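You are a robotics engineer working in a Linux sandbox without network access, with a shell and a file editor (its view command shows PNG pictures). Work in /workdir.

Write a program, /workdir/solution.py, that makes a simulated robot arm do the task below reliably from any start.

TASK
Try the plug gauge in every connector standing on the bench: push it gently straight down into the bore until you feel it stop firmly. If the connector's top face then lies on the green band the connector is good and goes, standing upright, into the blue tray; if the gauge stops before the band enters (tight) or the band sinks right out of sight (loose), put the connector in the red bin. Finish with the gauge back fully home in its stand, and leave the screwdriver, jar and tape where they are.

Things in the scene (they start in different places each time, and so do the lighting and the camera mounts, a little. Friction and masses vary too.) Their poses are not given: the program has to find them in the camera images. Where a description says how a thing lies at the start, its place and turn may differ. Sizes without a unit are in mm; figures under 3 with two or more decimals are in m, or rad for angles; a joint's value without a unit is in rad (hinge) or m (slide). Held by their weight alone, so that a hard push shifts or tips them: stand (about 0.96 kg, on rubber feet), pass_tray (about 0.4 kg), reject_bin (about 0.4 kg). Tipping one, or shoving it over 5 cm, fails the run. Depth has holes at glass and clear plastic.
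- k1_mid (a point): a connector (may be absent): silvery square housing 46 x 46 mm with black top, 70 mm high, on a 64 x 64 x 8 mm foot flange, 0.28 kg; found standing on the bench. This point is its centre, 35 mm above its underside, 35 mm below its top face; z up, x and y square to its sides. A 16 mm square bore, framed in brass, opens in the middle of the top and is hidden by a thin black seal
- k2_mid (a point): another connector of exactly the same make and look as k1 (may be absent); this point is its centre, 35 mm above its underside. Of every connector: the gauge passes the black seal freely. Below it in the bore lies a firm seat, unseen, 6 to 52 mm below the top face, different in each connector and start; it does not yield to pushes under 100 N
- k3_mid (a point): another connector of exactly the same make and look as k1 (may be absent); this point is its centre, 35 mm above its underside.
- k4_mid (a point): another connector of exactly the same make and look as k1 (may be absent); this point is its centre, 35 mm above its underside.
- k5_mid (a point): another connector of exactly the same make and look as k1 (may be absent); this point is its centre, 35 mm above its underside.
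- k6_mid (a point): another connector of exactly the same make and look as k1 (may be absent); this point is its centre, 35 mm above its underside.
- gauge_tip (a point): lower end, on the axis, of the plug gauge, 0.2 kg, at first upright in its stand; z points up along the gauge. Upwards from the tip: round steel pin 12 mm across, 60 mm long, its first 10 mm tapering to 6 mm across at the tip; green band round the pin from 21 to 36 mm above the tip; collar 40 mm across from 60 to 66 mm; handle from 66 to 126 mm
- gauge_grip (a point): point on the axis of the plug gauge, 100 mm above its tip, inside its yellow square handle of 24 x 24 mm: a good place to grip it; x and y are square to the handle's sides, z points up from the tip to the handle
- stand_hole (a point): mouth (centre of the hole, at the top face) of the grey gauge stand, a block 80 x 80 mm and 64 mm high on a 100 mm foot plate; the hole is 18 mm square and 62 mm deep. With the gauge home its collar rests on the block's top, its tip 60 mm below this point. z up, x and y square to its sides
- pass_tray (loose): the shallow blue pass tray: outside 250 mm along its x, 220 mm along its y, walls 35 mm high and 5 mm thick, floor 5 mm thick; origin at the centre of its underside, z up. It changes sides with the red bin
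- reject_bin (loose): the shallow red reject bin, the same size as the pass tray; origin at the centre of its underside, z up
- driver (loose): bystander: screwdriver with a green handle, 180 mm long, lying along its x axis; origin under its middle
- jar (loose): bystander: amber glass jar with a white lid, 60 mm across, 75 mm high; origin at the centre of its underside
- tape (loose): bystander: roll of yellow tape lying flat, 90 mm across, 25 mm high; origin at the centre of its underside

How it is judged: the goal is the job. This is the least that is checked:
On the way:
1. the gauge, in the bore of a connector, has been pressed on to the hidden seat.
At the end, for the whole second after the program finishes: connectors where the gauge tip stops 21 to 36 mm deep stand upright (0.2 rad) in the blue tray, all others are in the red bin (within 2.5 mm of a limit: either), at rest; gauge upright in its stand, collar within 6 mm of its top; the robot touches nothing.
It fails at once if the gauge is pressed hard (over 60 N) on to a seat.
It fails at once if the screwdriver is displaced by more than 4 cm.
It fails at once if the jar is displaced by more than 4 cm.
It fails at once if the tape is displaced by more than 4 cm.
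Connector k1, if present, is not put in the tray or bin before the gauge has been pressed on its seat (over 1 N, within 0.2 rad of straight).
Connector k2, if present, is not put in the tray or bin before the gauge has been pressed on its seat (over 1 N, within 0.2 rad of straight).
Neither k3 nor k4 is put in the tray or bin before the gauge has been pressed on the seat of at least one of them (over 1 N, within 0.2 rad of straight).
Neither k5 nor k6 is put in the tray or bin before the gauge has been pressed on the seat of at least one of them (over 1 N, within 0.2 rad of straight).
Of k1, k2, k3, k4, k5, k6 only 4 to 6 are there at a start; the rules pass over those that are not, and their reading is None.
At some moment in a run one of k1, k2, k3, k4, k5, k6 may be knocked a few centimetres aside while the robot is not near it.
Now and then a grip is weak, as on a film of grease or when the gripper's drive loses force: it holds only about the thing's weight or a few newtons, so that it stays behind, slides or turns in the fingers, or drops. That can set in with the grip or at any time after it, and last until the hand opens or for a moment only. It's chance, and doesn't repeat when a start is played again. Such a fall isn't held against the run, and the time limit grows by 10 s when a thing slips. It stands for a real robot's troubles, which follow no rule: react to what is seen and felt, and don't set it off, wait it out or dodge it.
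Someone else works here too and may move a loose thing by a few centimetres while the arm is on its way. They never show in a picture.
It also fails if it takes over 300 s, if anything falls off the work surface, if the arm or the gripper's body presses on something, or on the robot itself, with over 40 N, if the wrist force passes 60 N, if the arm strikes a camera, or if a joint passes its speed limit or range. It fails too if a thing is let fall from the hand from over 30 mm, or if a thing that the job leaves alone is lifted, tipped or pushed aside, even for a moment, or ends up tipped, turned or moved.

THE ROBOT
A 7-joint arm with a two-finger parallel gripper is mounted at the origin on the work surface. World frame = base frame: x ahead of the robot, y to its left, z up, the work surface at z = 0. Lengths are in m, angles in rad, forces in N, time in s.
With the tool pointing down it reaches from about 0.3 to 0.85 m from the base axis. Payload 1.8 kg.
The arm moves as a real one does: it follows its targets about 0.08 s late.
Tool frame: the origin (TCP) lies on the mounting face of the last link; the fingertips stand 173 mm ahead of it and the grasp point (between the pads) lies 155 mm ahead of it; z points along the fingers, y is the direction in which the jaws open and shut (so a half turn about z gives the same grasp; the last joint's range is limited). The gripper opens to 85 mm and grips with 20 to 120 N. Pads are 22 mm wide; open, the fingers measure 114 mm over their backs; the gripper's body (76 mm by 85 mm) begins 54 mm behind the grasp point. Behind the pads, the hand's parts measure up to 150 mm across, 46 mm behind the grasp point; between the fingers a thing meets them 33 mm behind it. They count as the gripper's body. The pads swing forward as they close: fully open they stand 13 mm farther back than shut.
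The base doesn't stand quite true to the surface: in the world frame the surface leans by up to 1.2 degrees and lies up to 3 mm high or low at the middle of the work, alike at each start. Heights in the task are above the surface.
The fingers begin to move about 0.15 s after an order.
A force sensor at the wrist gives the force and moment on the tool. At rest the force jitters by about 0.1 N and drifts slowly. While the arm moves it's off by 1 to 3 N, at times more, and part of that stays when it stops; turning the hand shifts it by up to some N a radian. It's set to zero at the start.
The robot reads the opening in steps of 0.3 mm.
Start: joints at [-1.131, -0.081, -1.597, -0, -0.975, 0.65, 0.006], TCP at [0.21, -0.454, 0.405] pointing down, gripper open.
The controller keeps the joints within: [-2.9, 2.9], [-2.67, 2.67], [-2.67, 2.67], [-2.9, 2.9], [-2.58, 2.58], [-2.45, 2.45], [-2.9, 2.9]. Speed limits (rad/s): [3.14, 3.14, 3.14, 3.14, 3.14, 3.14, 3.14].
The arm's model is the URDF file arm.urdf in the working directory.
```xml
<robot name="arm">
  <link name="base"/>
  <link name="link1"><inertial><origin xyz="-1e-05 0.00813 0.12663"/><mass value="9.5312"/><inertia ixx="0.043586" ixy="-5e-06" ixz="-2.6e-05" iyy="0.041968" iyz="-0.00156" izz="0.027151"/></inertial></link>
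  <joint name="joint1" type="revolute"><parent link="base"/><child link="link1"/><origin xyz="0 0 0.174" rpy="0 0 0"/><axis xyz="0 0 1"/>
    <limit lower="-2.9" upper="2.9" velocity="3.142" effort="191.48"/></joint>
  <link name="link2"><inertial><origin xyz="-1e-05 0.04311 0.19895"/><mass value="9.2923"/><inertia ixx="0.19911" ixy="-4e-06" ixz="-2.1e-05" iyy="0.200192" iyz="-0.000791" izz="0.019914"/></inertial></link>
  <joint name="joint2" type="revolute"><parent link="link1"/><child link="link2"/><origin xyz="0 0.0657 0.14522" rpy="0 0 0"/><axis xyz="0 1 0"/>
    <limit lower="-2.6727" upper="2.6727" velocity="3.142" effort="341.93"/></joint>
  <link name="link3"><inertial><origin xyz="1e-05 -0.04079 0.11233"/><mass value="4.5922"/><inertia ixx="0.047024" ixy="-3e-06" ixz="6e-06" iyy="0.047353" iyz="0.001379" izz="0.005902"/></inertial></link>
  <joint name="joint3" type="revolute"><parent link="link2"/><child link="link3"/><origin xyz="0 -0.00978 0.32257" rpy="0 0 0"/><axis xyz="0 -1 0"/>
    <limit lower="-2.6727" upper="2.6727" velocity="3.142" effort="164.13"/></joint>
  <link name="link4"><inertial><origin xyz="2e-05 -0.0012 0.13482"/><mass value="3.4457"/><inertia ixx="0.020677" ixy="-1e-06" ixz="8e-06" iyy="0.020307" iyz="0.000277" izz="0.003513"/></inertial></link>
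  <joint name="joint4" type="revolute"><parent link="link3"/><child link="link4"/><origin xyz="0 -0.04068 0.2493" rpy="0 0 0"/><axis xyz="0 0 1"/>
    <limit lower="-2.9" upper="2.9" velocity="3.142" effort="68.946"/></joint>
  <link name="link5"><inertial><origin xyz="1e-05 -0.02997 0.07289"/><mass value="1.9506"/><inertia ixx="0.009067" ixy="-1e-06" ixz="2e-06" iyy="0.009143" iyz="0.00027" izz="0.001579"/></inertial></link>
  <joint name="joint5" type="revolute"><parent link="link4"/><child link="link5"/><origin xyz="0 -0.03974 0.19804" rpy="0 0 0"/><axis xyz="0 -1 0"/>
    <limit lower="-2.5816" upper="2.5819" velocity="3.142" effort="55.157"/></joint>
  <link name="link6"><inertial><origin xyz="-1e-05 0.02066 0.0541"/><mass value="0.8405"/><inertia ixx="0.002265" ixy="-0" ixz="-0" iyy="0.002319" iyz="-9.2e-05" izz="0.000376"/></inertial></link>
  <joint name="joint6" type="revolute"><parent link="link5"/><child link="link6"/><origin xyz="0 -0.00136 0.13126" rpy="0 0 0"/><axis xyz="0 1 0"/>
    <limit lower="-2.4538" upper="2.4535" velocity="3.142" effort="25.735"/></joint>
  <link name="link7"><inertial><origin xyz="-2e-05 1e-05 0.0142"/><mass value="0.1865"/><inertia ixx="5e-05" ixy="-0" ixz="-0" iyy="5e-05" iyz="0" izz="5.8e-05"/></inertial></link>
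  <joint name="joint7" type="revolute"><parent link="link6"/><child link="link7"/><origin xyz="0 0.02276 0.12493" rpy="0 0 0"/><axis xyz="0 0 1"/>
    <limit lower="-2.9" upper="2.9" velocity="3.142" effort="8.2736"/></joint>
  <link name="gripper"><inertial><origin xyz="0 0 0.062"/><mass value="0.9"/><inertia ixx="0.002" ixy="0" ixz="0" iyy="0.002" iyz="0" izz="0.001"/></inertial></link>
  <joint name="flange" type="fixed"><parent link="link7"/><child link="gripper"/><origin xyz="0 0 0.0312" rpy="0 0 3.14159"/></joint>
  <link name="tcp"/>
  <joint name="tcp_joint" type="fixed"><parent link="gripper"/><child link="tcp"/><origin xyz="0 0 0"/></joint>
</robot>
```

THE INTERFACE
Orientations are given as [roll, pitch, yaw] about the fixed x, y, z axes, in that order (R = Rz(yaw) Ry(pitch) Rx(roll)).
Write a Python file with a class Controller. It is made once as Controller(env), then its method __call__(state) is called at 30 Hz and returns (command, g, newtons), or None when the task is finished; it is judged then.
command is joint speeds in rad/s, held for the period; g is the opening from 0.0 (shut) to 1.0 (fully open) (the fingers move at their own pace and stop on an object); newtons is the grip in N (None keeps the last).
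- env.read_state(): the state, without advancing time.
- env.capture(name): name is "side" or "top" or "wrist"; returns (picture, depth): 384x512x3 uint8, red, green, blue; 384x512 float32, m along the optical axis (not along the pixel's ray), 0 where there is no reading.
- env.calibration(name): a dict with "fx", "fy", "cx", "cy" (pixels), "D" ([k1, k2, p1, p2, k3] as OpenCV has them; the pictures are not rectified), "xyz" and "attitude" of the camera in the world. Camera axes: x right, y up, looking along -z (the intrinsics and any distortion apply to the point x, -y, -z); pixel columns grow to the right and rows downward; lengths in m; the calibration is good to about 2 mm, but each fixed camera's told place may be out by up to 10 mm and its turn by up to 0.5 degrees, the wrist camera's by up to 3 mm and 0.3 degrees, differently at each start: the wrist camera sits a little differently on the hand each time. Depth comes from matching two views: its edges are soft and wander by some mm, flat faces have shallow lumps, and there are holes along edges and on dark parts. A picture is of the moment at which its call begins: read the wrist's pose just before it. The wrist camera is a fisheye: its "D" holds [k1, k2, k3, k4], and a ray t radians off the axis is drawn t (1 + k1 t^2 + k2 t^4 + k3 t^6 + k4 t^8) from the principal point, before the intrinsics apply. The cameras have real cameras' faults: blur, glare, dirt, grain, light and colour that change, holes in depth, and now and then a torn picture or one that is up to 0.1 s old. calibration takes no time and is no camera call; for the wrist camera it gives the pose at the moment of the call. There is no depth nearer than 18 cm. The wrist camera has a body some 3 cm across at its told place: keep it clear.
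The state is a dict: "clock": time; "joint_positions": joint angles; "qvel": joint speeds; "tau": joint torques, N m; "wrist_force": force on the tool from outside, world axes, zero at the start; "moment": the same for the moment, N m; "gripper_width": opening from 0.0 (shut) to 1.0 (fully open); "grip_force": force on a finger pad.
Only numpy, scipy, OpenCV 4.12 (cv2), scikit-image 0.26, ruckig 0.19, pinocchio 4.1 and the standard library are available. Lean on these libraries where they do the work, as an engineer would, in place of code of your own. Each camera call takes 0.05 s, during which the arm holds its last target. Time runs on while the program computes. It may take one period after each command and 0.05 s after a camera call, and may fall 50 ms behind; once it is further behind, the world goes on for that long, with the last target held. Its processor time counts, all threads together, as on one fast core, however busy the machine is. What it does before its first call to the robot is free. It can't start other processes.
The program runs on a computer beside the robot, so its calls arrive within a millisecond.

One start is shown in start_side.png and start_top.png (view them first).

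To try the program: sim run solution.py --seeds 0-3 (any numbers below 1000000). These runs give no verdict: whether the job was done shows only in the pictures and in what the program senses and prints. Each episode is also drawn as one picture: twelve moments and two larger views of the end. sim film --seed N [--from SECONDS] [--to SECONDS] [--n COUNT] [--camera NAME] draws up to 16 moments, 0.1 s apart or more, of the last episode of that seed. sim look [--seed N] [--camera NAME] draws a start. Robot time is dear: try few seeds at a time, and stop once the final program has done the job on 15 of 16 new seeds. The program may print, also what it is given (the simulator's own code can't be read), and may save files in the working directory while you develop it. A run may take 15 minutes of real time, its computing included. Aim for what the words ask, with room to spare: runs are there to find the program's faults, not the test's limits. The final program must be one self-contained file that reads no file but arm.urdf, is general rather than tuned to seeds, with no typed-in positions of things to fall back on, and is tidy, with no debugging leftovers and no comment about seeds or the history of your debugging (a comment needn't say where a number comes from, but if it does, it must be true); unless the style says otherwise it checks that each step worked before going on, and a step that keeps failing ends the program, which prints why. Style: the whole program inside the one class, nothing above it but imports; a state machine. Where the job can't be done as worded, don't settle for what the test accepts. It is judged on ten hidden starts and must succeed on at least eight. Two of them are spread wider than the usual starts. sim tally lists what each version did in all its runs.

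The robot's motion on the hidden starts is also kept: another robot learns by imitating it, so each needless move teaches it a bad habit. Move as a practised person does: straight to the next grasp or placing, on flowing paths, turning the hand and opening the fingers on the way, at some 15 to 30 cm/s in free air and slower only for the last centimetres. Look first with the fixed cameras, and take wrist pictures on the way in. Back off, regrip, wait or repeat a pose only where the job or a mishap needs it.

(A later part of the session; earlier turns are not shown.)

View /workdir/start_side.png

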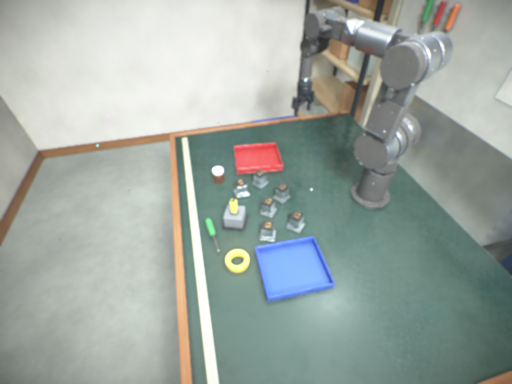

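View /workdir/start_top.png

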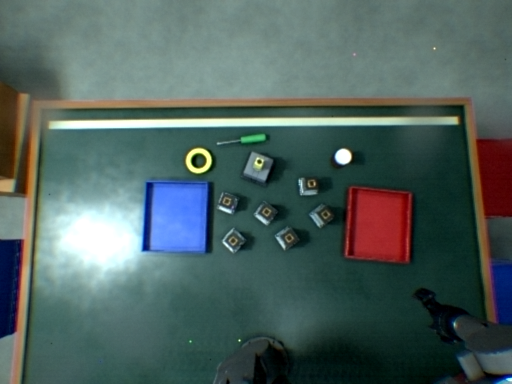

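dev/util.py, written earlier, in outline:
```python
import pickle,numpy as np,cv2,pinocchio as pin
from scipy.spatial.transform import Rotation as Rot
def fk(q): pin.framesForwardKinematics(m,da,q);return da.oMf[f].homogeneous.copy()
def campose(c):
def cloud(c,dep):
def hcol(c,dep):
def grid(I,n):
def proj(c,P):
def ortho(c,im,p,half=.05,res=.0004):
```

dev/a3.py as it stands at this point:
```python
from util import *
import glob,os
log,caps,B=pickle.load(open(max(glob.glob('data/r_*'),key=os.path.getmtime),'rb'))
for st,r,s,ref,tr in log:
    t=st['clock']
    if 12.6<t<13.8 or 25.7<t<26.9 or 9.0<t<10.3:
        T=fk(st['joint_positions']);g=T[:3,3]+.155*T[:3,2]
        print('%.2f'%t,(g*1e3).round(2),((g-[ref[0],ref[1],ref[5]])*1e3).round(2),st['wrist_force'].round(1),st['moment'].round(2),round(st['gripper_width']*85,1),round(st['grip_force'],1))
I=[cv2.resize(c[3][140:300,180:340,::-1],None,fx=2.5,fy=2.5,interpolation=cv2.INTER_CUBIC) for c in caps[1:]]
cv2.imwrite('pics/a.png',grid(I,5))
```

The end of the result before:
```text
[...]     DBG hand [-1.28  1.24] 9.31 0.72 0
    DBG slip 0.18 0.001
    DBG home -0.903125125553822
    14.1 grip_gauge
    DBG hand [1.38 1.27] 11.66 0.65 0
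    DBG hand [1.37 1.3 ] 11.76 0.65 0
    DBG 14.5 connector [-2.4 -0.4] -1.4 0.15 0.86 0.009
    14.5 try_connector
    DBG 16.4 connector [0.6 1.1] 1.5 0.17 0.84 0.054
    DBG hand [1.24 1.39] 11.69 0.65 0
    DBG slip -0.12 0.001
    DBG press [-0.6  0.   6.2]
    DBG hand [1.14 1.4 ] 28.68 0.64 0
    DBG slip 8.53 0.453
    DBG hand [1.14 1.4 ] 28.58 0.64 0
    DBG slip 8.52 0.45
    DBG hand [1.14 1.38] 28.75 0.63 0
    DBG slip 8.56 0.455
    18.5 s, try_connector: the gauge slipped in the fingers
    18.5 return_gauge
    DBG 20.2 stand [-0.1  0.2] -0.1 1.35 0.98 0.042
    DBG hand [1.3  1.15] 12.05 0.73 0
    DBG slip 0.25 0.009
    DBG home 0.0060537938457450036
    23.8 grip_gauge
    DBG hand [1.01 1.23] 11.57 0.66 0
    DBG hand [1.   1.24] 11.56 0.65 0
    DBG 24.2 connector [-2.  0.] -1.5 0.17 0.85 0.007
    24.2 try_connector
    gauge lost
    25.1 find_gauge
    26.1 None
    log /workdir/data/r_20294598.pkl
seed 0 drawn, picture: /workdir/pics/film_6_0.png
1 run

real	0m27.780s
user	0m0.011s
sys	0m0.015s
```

```bash
cd /workdir; cat > dev/show.py <<'E'
from util import *
import glob,os,sys
fn=sys.argv[1] if sys.argv[1]!='-' else max(glob.glob('data/r_*'),key=os.path.getmtime)
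t0,t1=map(float,sys.argv[2:4]);step=int(sys.argv[4]) if len(sys.argv)>4 else 1
log,caps,B=pickle.load(open(fn,'rb'))
if step:
  for st,r,s,ref,tr in log[::step]:
    t=st['clock']
    if t0<t<t1:
        T=B@fk(st['joint_positions']);g=T[:3,3]+.155*T[:3,2]
        print('%.2f'%t,s[:8],(g*1e3).round(1),((g-[ref[0],ref[1],ref[5]])*1e3).round(1),st['wrist_force'].round(1),round(st['gripper_width']*85,1),round(st['grip_force'],1))
I=[]
for c in caps:
    if t0<c[1]['clock']<t1:
        im=c[3][...,::-1].copy();cv2.putText(im,'%.1f %s'%(c[1]['clock'],c[5]),(5,15),0,.5,(255,0,255));I.append(im)
        if len(sys.argv)>5: I.append(hcol(c[2],c[4]))
if I: cv2.imwrite('pics/a.png',grid(I[:16],4))
E
python dev/show.py - 23.3 27; sim film --seed 0 --from 24 --to 26 --n 8
```

View /workdir/pics/a.png

```text
23.32 return_g [662.9  -6.6 106.2] [1.5 0.7 0.7] [-4.6 -1.1 -0.1] 29.1 0.0
23.35 return_g [662.6  -6.5 105.8] [1.1 0.8 0.3] [-4.6 -0.8 -0.5] 34.0 0.0
23.38 return_g [662.4  -6.5 105.8] [0.8 0.9 0.2] [-5.2 -1.4 -0.5] 38.8 0.0
23.42 return_g [662.7  -6.6 106. ] [0.8 1.2 0.5] [-4.9 -1.1 -0. ] 43.7 0.0
23.45 return_g [662.9  -6.6 106.2] [0.7 1.6 0.7] [-4.8 -1.3  0.3] 48.6 0.0
23.48 return_g [662.9  -6.7 106.3] [0.5 1.9 0.7] [-4.6 -1.3  0.2] 49.9 0.0
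23.52 return_g [662.8  -6.6 105.9] [0.2 2.2 0.4] [-5.  -0.8  0.3] 49.9 0.0
23.55 return_g [662.6  -6.5 105.3] [ 0.   2.3 -0.2] [-4.3 -1.1  0.2] 49.9 0.0
23.58 return_g [662.2  -6.6 104.6] [-0.4  2.2 -1. ] [-4.3 -1.3 -0.3] 49.9 0.0
23.62 return_g [661.8  -6.6 103.9] [-0.8  2.2 -1.7] [-5.1 -1.5 -0.7] 49.9 0.0
23.65 return_g [661.6  -6.6 103.4] [-0.9  2.2 -2.3] [-5.2 -1.9 -0.6] 49.9 0.0
23.68 return_g [661.7  -6.6 103.4] [-0.9  2.2 -2.6] [-5.3 -1.5 -0. ] 49.9 0.0
23.72 return_g [661.9  -6.6 103.6] [-0.7  2.2 -2.6] [-5.1 -1.3  0. ] 49.9 0.0
23.75 return_g [662.   -6.5 103.8] [-0.5  2.3 -2.5] [-5.2 -1.2 -0.1] 49.9 0.0
23.78 return_g [662.2  -6.6 103.9] [-0.4  2.2 -2.4] [-4.4 -1.3  0.3] 49.9 0.0
23.82 grip_gau [661.9  -6.7 103.8] [-0.6  2.  -2.6] [-4.5 -1.4 -0.3] 49.9 0.0
23.85 grip_gau [661.6  -7.  103.6] [-0.9  1.8 -2.7] [-4.8 -1.2 -0.4] 49.9 0.0
23.88 grip_gau [661.5  -7.3 103.7] [-1.   1.5 -2.6] [-5.  -1.4 -0.6] 49.9 0.0
23.92 grip_gau [661.7  -7.5 104. ] [-0.8  1.3 -2.3] [-4.9 -1.6 -0.5] 49.9 0.0
23.95 grip_gau [662.1  -7.6 104.5] [-0.4  1.2 -1.8] [-4.4 -1.3 -0.4] 49.9 0.0
23.98 grip_gau [662.5  -7.8 104.9] [-0.   1.  -1.4] [-4.7 -1.4 -0.1] 48.6 0.0
24.02 grip_gau [662.7  -7.9 105.1] [ 0.2  0.9 -1.2] [-4.9 -1.1 -0.6] 44.1 0.0
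24.05 grip_gau [662.9  -8.  105.3] [ 0.3  0.8 -1. ] [-4.6 -1.2 -0.7] 39.2 0.0
24.08 grip_gau [662.8  -8.1 105.3] [ 0.3  0.7 -1. ] [-4.6 -1.5 -0.5] 34.3 0.0
24.12 grip_gau [662.8  -8.2 105.4] [ 0.3  0.6 -0.9] [-4.7 -1.2 -0.4] 29.4 0.0
24.15 grip_gau [663.   -8.  105.5] [ 0.4  0.8 -0.8] [-4.4  0.7 -0. ] 24.5 0.0
24.18 grip_gau [663.2  -8.2 105.9] [ 0.6  0.6 -0.4] [-4.9 -1.7 -1.1] 23.2 69.2
24.22 grip_gau [663.3  -8.2 105.9] [ 0.7  0.6 -0.4] [-4.  -0.9 -1.3] 23.2 69.2
24.25 try_conn [663.2  -8.3 105.7] [ 0.6  0.5 -0.6] [-4.4 -1.1  4.8] 23.2 70.5
24.43 try_conn [663.1  -8.4 105.7] [ 0.5  0.4 -0.8] [-4.2 -1.7 -1.6] 23.5 37.4
24.47 try_conn [662.9  -8.4 105.6] [ 0.3  0.4 -1.4] [-5.  -1.7  0.4] 23.8 12.9
24.50 try_conn [662.9  -8.4 105.6] [ 0.4  0.4 -2.3] [-4.8 -1.7 -1. ] 23.8 8.8
24.53 try_conn [662.9  -8.4 105.7] [ 0.3  0.4 -3.7] [-4.8 -1.7 -0.8] 23.8 7.8
24.57 try_conn [662.9  -8.4 105.8] [ 0.3  0.4 -5.7] [-4.6 -1.3 -0.9] 23.8 7.6
24.60 try_conn [662.8  -8.4 106.2] [ 0.3  0.4 -8. ] [-4.6 -1.2 -1. ] 23.8 7.5
24.63 try_conn [662.8  -8.4 107. ] [  0.2   0.4 -10.3] [-5.  -1.  -1.8] 23.8 7.5
24.67 try_conn [662.8  -8.4 108.6] [  0.3   0.4 -11.9] [-5.4 -0.9 -1.9] 23.8 7.4
24.70 try_conn [663.   -8.4 111.2] [  0.4   0.4 -12.7] [-5.2 -1.3 -2.1] 23.8 7.5
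24.73 try_conn [663.1  -8.4 114.6] [  0.5   0.4 -12.6] [-5.7 -1.4 -1.4] 23.8 6.8
24.77 try_conn [663.4  -8.4 118.6] [  0.9   0.4 -11.9] [-5.4 -1.6 -1.3] 23.8 5.9
24.80 try_conn [663.9  -8.5 122.9] [  1.4   0.3 -11. ] [-5.3 -1.2 -0.6] 23.8 5.1
24.83 try_conn [664.4  -8.6 127.1] [  1.8   0.2 -10. ] [-4.7 -1.2 -0.7] 23.8 4.4
24.87 try_conn [664.7  -8.6 131.1] [ 2.1  0.2 -9.4] [-4.9 -1.4 -0.5] 23.8 3.9
24.90 try_conn [664.8  -8.7 134.8] [ 2.2  0.1 -9. ] [-4.7 -1.4 -0.4] 23.8 5.3
24.93 try_conn [664.6  -8.6 138.2] [ 2.1  0.1 -9. ] [-4.7 -1.  -0.8] 23.8 6.7
24.97 try_conn [664.3  -8.6 141.4] [ 1.8  0.1 -9.1] [-5.  -1.1 -0.7] 23.5 7.2
25.00 try_conn [664.1  -8.6 144.5] [ 1.5  0.2 -9.6] [-5.1 -1.3 -1. ] 23.5 7.4
25.03 try_conn [663.8  -8.6 147.5] [  1.2   0.2 -10.3] [-4.5 -0.9 -1.6] 23.5 7.3
25.07 try_conn [663.6  -8.7 150.7] [  1.    0.1 -11.4] [-4.4 -1.1 -0.6] 20.6 0.0
25.10 find_gau [663.3  -8.7 154. ] [  0.8   0.1 -12.9] [-5.1 -1.2 -0.6] 15.0 0.0
25.13 find_gau [663.2  -8.9 157.6] [  0.7  -0.1 -14.4] [-4.7 -1.6 -0.6] 9.8 0.0
25.17 find_gau [663.   -8.8 161.6] [  0.5  -0.1 -16. ] [-4.7 -1.6 -0.7] 4.2 0.0
25.20 find_gau [662.8  -8.8 165.9] [  0.2  -0.  -17.3] [-4.8 -1.6 -0.3] 0.7 0.0
25.23 find_gau [662.6  -8.8 170.9] [  0.   0. -18.] [-4.2 -2.5 -0.5] 0.0 0.0
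25.27 find_gau [662.7  -8.9 176.4] [  0.1  -0.1 -17.9] [-4.8 -2.2 -0.7] 0.0 0.0
25.30 find_gau [662.9  -9.  182.3] [  0.4  -0.2 -17.1] [-5.1 -1.7 -0.2] 0.0 0.0
25.33 find_gau [663.3  -9.  188.5] [  0.7  -0.2 -15.6] [-5.4 -1.8 -0.4] 0.0 0.0
25.37 find_gau [663.7  -9.  194.5] [  1.2  -0.3 -13.7] [-5.  -1.6  0.8] 0.0 0.0
25.40 find_gau [664.1  -9.1 200.3] [  1.5  -0.3 -11.2] [-5.  -1.2  0.4] 0.0 0.0
25.43 find_gau [664.4  -9.1 205.5] [ 1.8 -0.3 -8.5] [-5.1 -1.   0.4] 0.0 0.0
25.47 find_gau [664.5  -9.2 210. ] [ 2.  -0.4 -5.6] [-4.5 -1.1  0.6] 0.0 0.0
25.50 find_gau [664.7  -9.2 213.7] [ 2.1 -0.4 -3.1] [-4.5 -1.2  0.6] 0.0 0.0
25.53 find_gau [664.7  -9.2 216.3] [ 2.1 -0.4 -1. ] [-4.8 -1.7  0.8] 0.0 0.0
25.57 find_gau [664.6  -9.2 218. ] [ 2.  -0.4  0.4] [-4.4 -1.7  0.1] 0.0 0.0
25.60 find_gau [664.3  -9.2 218.8] [ 1.7 -0.4  1.2] [-4.5 -1.7  0.4] 0.0 0.0
25.63 find_gau [663.9  -9.2 218.8] [ 1.4 -0.4  1.2] [-4.7 -1.5  0.3] 0.0 0.0
25.67 find_gau [663.4  -9.2 218.4] [ 0.9 -0.4  0.8] [-4.7 -1.4  0.1] 0.0 0.0
25.70 find_gau [662.9  -9.2 217.9] [ 0.4 -0.4  0.3] [-5.3 -1.6 -0.1] 0.0 0.0
25.73 find_gau [662.8  -9.2 217.9] [ 0.2 -0.4  0.2] [-5.1 -1.4 -0. ] 0.0 0.0
25.77 find_gau [663.   -9.2 218.1] [ 0.4 -0.4  0.5] [-4.8 -1.3  0.3] 0.0 0.0
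25.80 find_gau [663.2  -9.1 218.5] [ 0.7 -0.4  0.9] [-5.1 -1.4  0.1] 0.0 0.0
25.83 find_gau [663.3  -9.2 218.7] [ 0.7 -0.4  1.1] [-4.6 -1.5  0.5] 0.0 0.0
25.87 find_gau [663.2  -9.2 218.5] [ 0.6 -0.4  0.9] [-4.9 -1.3  0.2] 0.0 0.0
25.90 find_gau [663.   -9.2 218.2] [ 0.4 -0.4  0.6] [-4.9 -1.2 -0.2] 0.0 0.0
25.93 find_gau [662.9  -9.2 218. ] [ 0.3 -0.4  0.4] [-4.7 -1.6 -0.2] 0.0 0.0
25.97 find_gau [662.9  -9.2 218. ] [ 0.3 -0.4  0.4] [-5.1 -1.4  0.1] 0.0 0.0
26.00 find_gau [663.1  -9.2 218.3] [ 0.5 -0.4  0.7] [-4.7 -1.2  0.1] 0.0 0.0
26.03 find_gau [663.2  -9.2 218.6] [ 0.7 -0.4  1. ] [-4.6 -1.3  0.6] 0.0 0.0
26.07 find_gau [663.2  -9.2 218.5] [ 0.6 -0.4  0.9] [-4.7 -1.3  0.6] 0.0 0.0
picture: /workdir/pics/part_0_0.png
```

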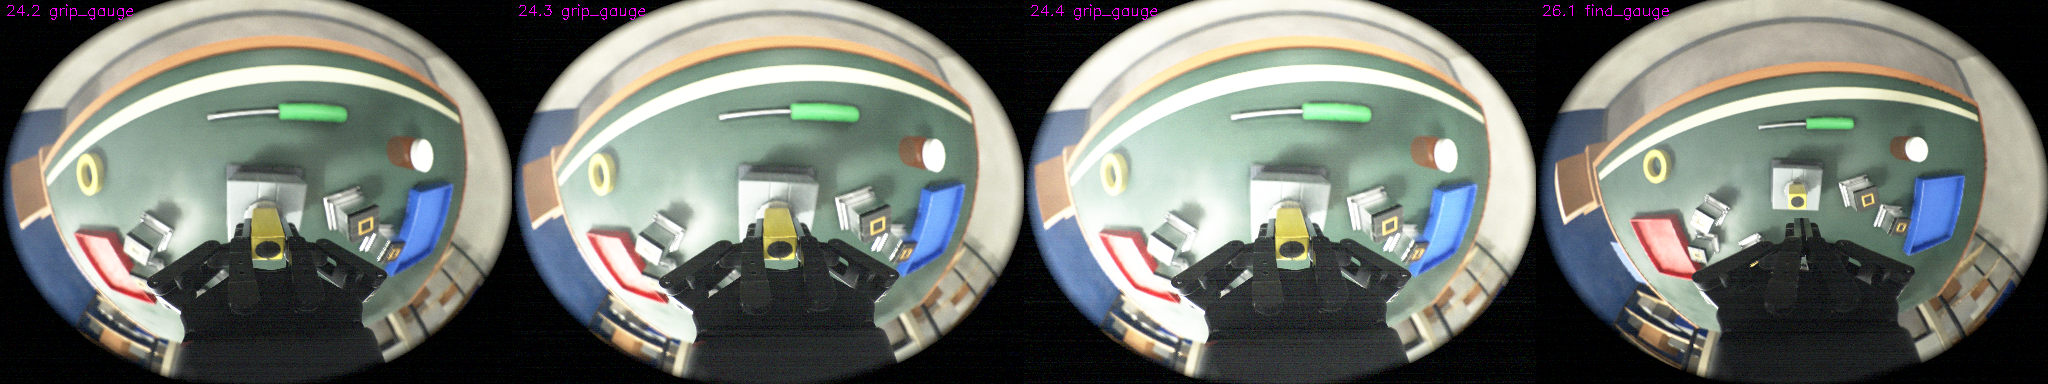

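```bash
cd /workdir; cat > dev/a4.py <<'E'
from util import *
import glob,os,sys
log,caps,B=pickle.load(open(max(glob.glob('data/r_*'),key=os.path.getmtime),'rb'))
t=np.array([l[0]['clock'] for l in log]);q=np.array([l[0]['joint_positions'] for l in log]);r=np.array([l[1][0] for l in log]);v=np.array([l[0]['qvel'] for l in log])
S=q[0]+np.cumsum(r,0)/30
tt=np.c_[np.r_[t[1:],t[-1]+1/30]-1/30,np.r_[t[1:],t[-1]+1/30]].ravel();SS=np.stack([S-r/30,S],1).reshape(-1,7)
img=np.full((7*170,1900,3),255,np.uint8)
for j in range(7):
    best=[]
    for d in np.arange(.03,.16,.005):
        e=q[:,j]-np.interp(t-d,tt,SS[:,j]);A=np.c_[np.ones(len(t)),np.tanh(v[:,j]/.01)];k=np.linalg.lstsq(A[10:],e[10:],rcond=None)[0];best.append(((e-A@k)[10:].std(),d,k,e))
    b=min(best,key=lambda b:b[0]);print(j,round(b[0]*1e3,2),round(b[1],3),b[2]*1e3)
    y0=85+170*j;cv2.line(img,(0,y0),(1900,y0),(200,200,200))
    cv2.polylines(img,[np.c_[t*120,y0-(b[3]-b[2][0])*15e3].astype(np.int32)],False,(0,0,255))
    cv2.polylines(img,[np.c_[t*120,y0-v[:,j]*100].astype(np.int32)],False,(255,0,0))
cv2.imwrite('pics/t.png',img)
E
python dev/a4.py; python dev/show.py - 5.6 9.8 2
```

View /workdir/pics/t.png

```text
0 1.31 0.075 [-0.112  -1.0825]
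1 2.25 0.08 [-6.0937 -0.3774]
2 2.67 0.08 [ 0.46   -0.9344]
3 1.12 0.105 [-1.2014 -1.5634]
4 1.44 0.095 [ 1.9538 -0.1808]
5 2.05 0.075 [ 0.0953 -1.4791]
6 0.64 0.07 [-0.0448 -1.0572]
5.62 try_conn [663.9 -10.7 204.3] [ 3.9  6.9 -9.9] [-4.9 -1.1 -1.3] 23.2 68.8
5.68 try_conn [663.6 -11.4 214.1] [ 5.8 14.  -4.3] [-4.1  0.3 -0.7] 23.2 68.8
5.75 try_conn [662.  -16.7 220.5] [ 7.3 19.6  0.4] [-4.3 -0.2 -0.8] 23.2 68.8
5.82 try_conn [659.3 -26.8 223.7] [ 8.4 22.9  3.3] [-5.  -0.8 -1.9] 23.2 68.8
5.88 try_conn [656.7 -40.1 226.3] [10.1 24.6  5.9] [-3.9 -1.5 -0.5] 23.2 68.8
5.95 try_conn [651.8 -55.5 226.6] [ 9.6 24.8  6.2] [-3.7 -1.2 -1.2] 23.2 68.8
6.02 try_conn [646.5 -71.5 225.4] [ 8.6 23.9  5. ] [-5.  -1.  -2.1] 23.2 68.8
6.08 try_conn [641.6 -87.5 225.1] [ 7.6 21.4  4.7] [-4.9 -0.8 -2.7] 23.2 68.8
6.15 try_conn [ 637.6 -102.7  225.4] [ 6.7 17.1  5. ] [-5.  -1.7 -1.6] 23.2 68.8
6.22 try_conn [ 633.9 -115.8  225.5] [ 5.2 11.8  5.1] [-5.3 -3.3 -1.7] 23.2 68.8
6.28 try_conn [ 631.2 -126.1  225.2] [3.8 6.4 4.8] [-5.8 -2.4 -2. ] 23.2 68.8
6.35 try_conn [ 629.1 -132.7  224.3] [2.3 1.9 3.9] [-5.1 -2.3 -1.6] 23.2 68.8
6.42 try_conn [ 627.6 -135.8  223.2] [ 1.1 -0.6  2.8] [-5.5 -2.  -2.5] 23.2 68.8
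6.53 try_conn [ 627.3 -135.7  222.3] [ 0.6 -0.8  1.6] [-5.  -1.6 -2. ] 23.2 68.8
6.65 try_conn [ 627.3 -135.6  222.1] [ 0.4 -1.6  0.7] [-4.8 -1.6 -2.3] 23.2 68.8
6.72 try_conn [ 627.3 -135.4  222. ] [ 0.1 -2.1  0.1] [-4.7 -1.4 -2.1] 23.2 68.8
6.78 try_conn [ 626.9 -135.2  222.1] [-0.3 -1.9  1. ] [-5.2 -1.1 -2. ] 23.2 68.8
6.85 try_conn [ 626.9 -135.2  221.9] [-0.3 -2.   4.5] [-4.6 -1.6 -2.1] 23.2 68.8
6.92 try_conn [ 627.  -134.6  221.9] [-0.2 -1.4 10.6] [-5.4 -1.2 -1.6] 23.2 68.8
6.98 try_conn [ 627.8 -134.2  220.2] [ 0.5 -0.9 16.5] [-4.7 -1.2 -0.4] 23.2 68.8
7.05 try_conn [ 627.6 -133.7  213.4] [ 0.4 -0.4 17.7] [-4.7 -1.8 -0.3] 23.2 68.8
7.12 try_conn [ 626.7 -133.1  202.7] [-0.5  0.1 14. ] [-4.8 -1.  -1.7] 23.2 68.8
7.18 try_conn [ 625.6 -132.5  192.2] [-1.6  0.8  8.6] [-5.3 -0.8 -2.5] 23.2 68.8
7.25 try_conn [ 625.3 -132.2  184.5] [-1.9  1.1  3. ] [-5.1 -1.3 -3.8] 23.2 68.8
7.32 try_conn [ 625.6 -132.1  180.3] [-1.6  1.1 -1.2] [-4.7 -1.5 -3.1] 23.2 68.8
7.38 try_conn [ 626.3 -132.2  179.7] [-0.9  1.  -2.7] [-4.8 -1.6 -2.7] 23.2 68.8
7.45 try_conn [ 627.4 -132.5  180.9] [ 0.2  0.8 -2. ] [-4.4 -1.5 -1.6] 23.2 68.8
7.52 try_conn [ 627.3 -132.4  180.6] [ 0.1  0.8 -1.5] [-4.3 -1.4 -2. ] 23.2 68.8
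7.58 try_conn [ 626.6 -132.3  179.8] [-0.6  0.9  0. ] [-4.9 -1.1 -2.8] 23.2 68.8
7.65 try_conn [ 627.2 -132.4  180.6] [0.  0.8 3.3] [-4.8 -1.5 -1.9] 23.2 68.8
7.72 try_conn [ 628.5 -132.7  180.7] [1.3 0.5 5.2] [-4.5 -1.  -2.1] 23.2 68.8
7.78 try_conn [ 629.7 -133.   180.1] [2.5 0.3 5.1] [-4.2 -1.  -2.6] 23.2 68.8
7.85 try_conn [ 629.8 -133.   179.4] [2.6 0.3 4.8] [-4.4 -1.4 -1.9] 23.2 68.8
7.92 try_conn [ 629.3 -132.8  178.2] [2.1 0.4 4.8] [-4.8 -0.5 -2.1] 23.2 68.8
7.98 try_conn [ 629.  -132.8  177. ] [1.8 0.4 5. ] [-5.  -1.6 -2.1] 23.2 68.8
8.05 try_conn [ 629.2 -132.8  175.4] [2.  0.4 5. ] [-4.5 -0.9 -2.2] 23.2 68.8
8.12 try_conn [ 628.8 -132.7  173.3] [1.6 0.5 4.4] [-4.9 -1.2 -1.9] 23.2 68.8
8.18 try_conn [ 628.4 -132.6  171.3] [1.2 0.6 3.8] [-4.9 -1.4 -2.1] 23.2 68.8
8.25 try_conn [ 628.3 -132.6  169.6] [1.1 0.7 3.5] [-4.9 -1.7 -1.8] 23.2 68.8
8.32 try_conn [ 628.4 -132.6  168.1] [1.2 0.7 3.5] [-4.9 -1.3 -1.8] 23.2 68.8
8.38 try_conn [ 628.5 -132.6  166.7] [1.2 0.6 3.6] [-5.1 -1.3 -1.8] 23.2 68.8
8.45 try_conn [ 628.4 -132.6  165.2] [1.2 0.6 3.6] [-5.  -1.3 -1.6] 23.2 68.9
8.52 try_conn [ 628.6 -132.8  163.8] [1.4 0.4 3.6] [-4.8 -1.9 -1.9] 23.2 68.9
8.58 try_conn [ 628.7 -132.9  162.4] [1.5 0.3 3.7] [-4.6 -2.  -2.2] 23.2 68.9
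8.65 try_conn [ 628.7 -132.8  161.1] [1.5 0.5 1.2] [-5.4 -2.2  6.8] 23.2 70.3
8.72 try_conn [ 628.8 -132.8  161.2] [1.6 0.4 1.2] [-5.6 -1.7  4.5] 23.2 69.6
8.78 try_conn [ 628.9 -132.8  161.2] [1.7 0.4 1.3] [-5.2 -1.1  3.5] 23.2 69.6
9.00 return_g [ 628.9 -132.8  161.2] [1.7 0.4 1. ] [-5.4 -0.9  4. ] 23.2 69.7
9.07 return_g [ 628.8 -132.9  161.2] [ 1.6  0.4 -0.4] [-5.4 -0.9  3.8] 23.2 69.7
9.13 return_g [ 628.9 -132.9  161.2] [ 1.6  0.4 -4.1] [-5.4 -0.7  4. ] 23.2 69.7
9.20 return_g [ 628.8 -132.9  161.2] [  1.6   0.4 -11.1] [-4.7 -1.   3.3] 23.2 69.6
9.27 return_g [ 627.1 -132.8  161.8] [ -0.1   0.4 -19.9] [-3.  -2.6 -3.3] 23.2 68.9
9.33 return_g [ 623.5 -132.5  167.2] [ -3.8   0.7 -25.2] [-5.3 -1.6 -4.7] 23.2 68.8
9.40 return_g [ 624.3 -132.7  179.9] [ -2.9   0.5 -23.2] [-6.4 -1.7 -2.1] 23.2 68.8
9.47 return_g [ 627.9 -133.5  195.4] [  0.6  -0.7 -17.5] [-4.  -2.1 -1.5] 23.2 68.8
9.53 return_g [ 629.3 -133.9  209.2] [  1.5  -2.8 -11.2] [-4.1 -1.5 -1.6] 23.2 68.8
9.60 return_g [ 629.2 -133.9  219.4] [ 0.3 -6.4 -5.1] [-4.1 -1.9 -0.3] 23.2 68.9
9.67 return_g [ 628.7 -133.3  227.1] [ -2.  -11.9   0.8] [-5.9 -2.8 -1.4] 23.2 68.9
9.73 return_g [ 630.6 -129.8  233.1] [ -2.6 -16.9   6.5] [-5.1 -2.3 -0.8] 23.2 68.9
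```

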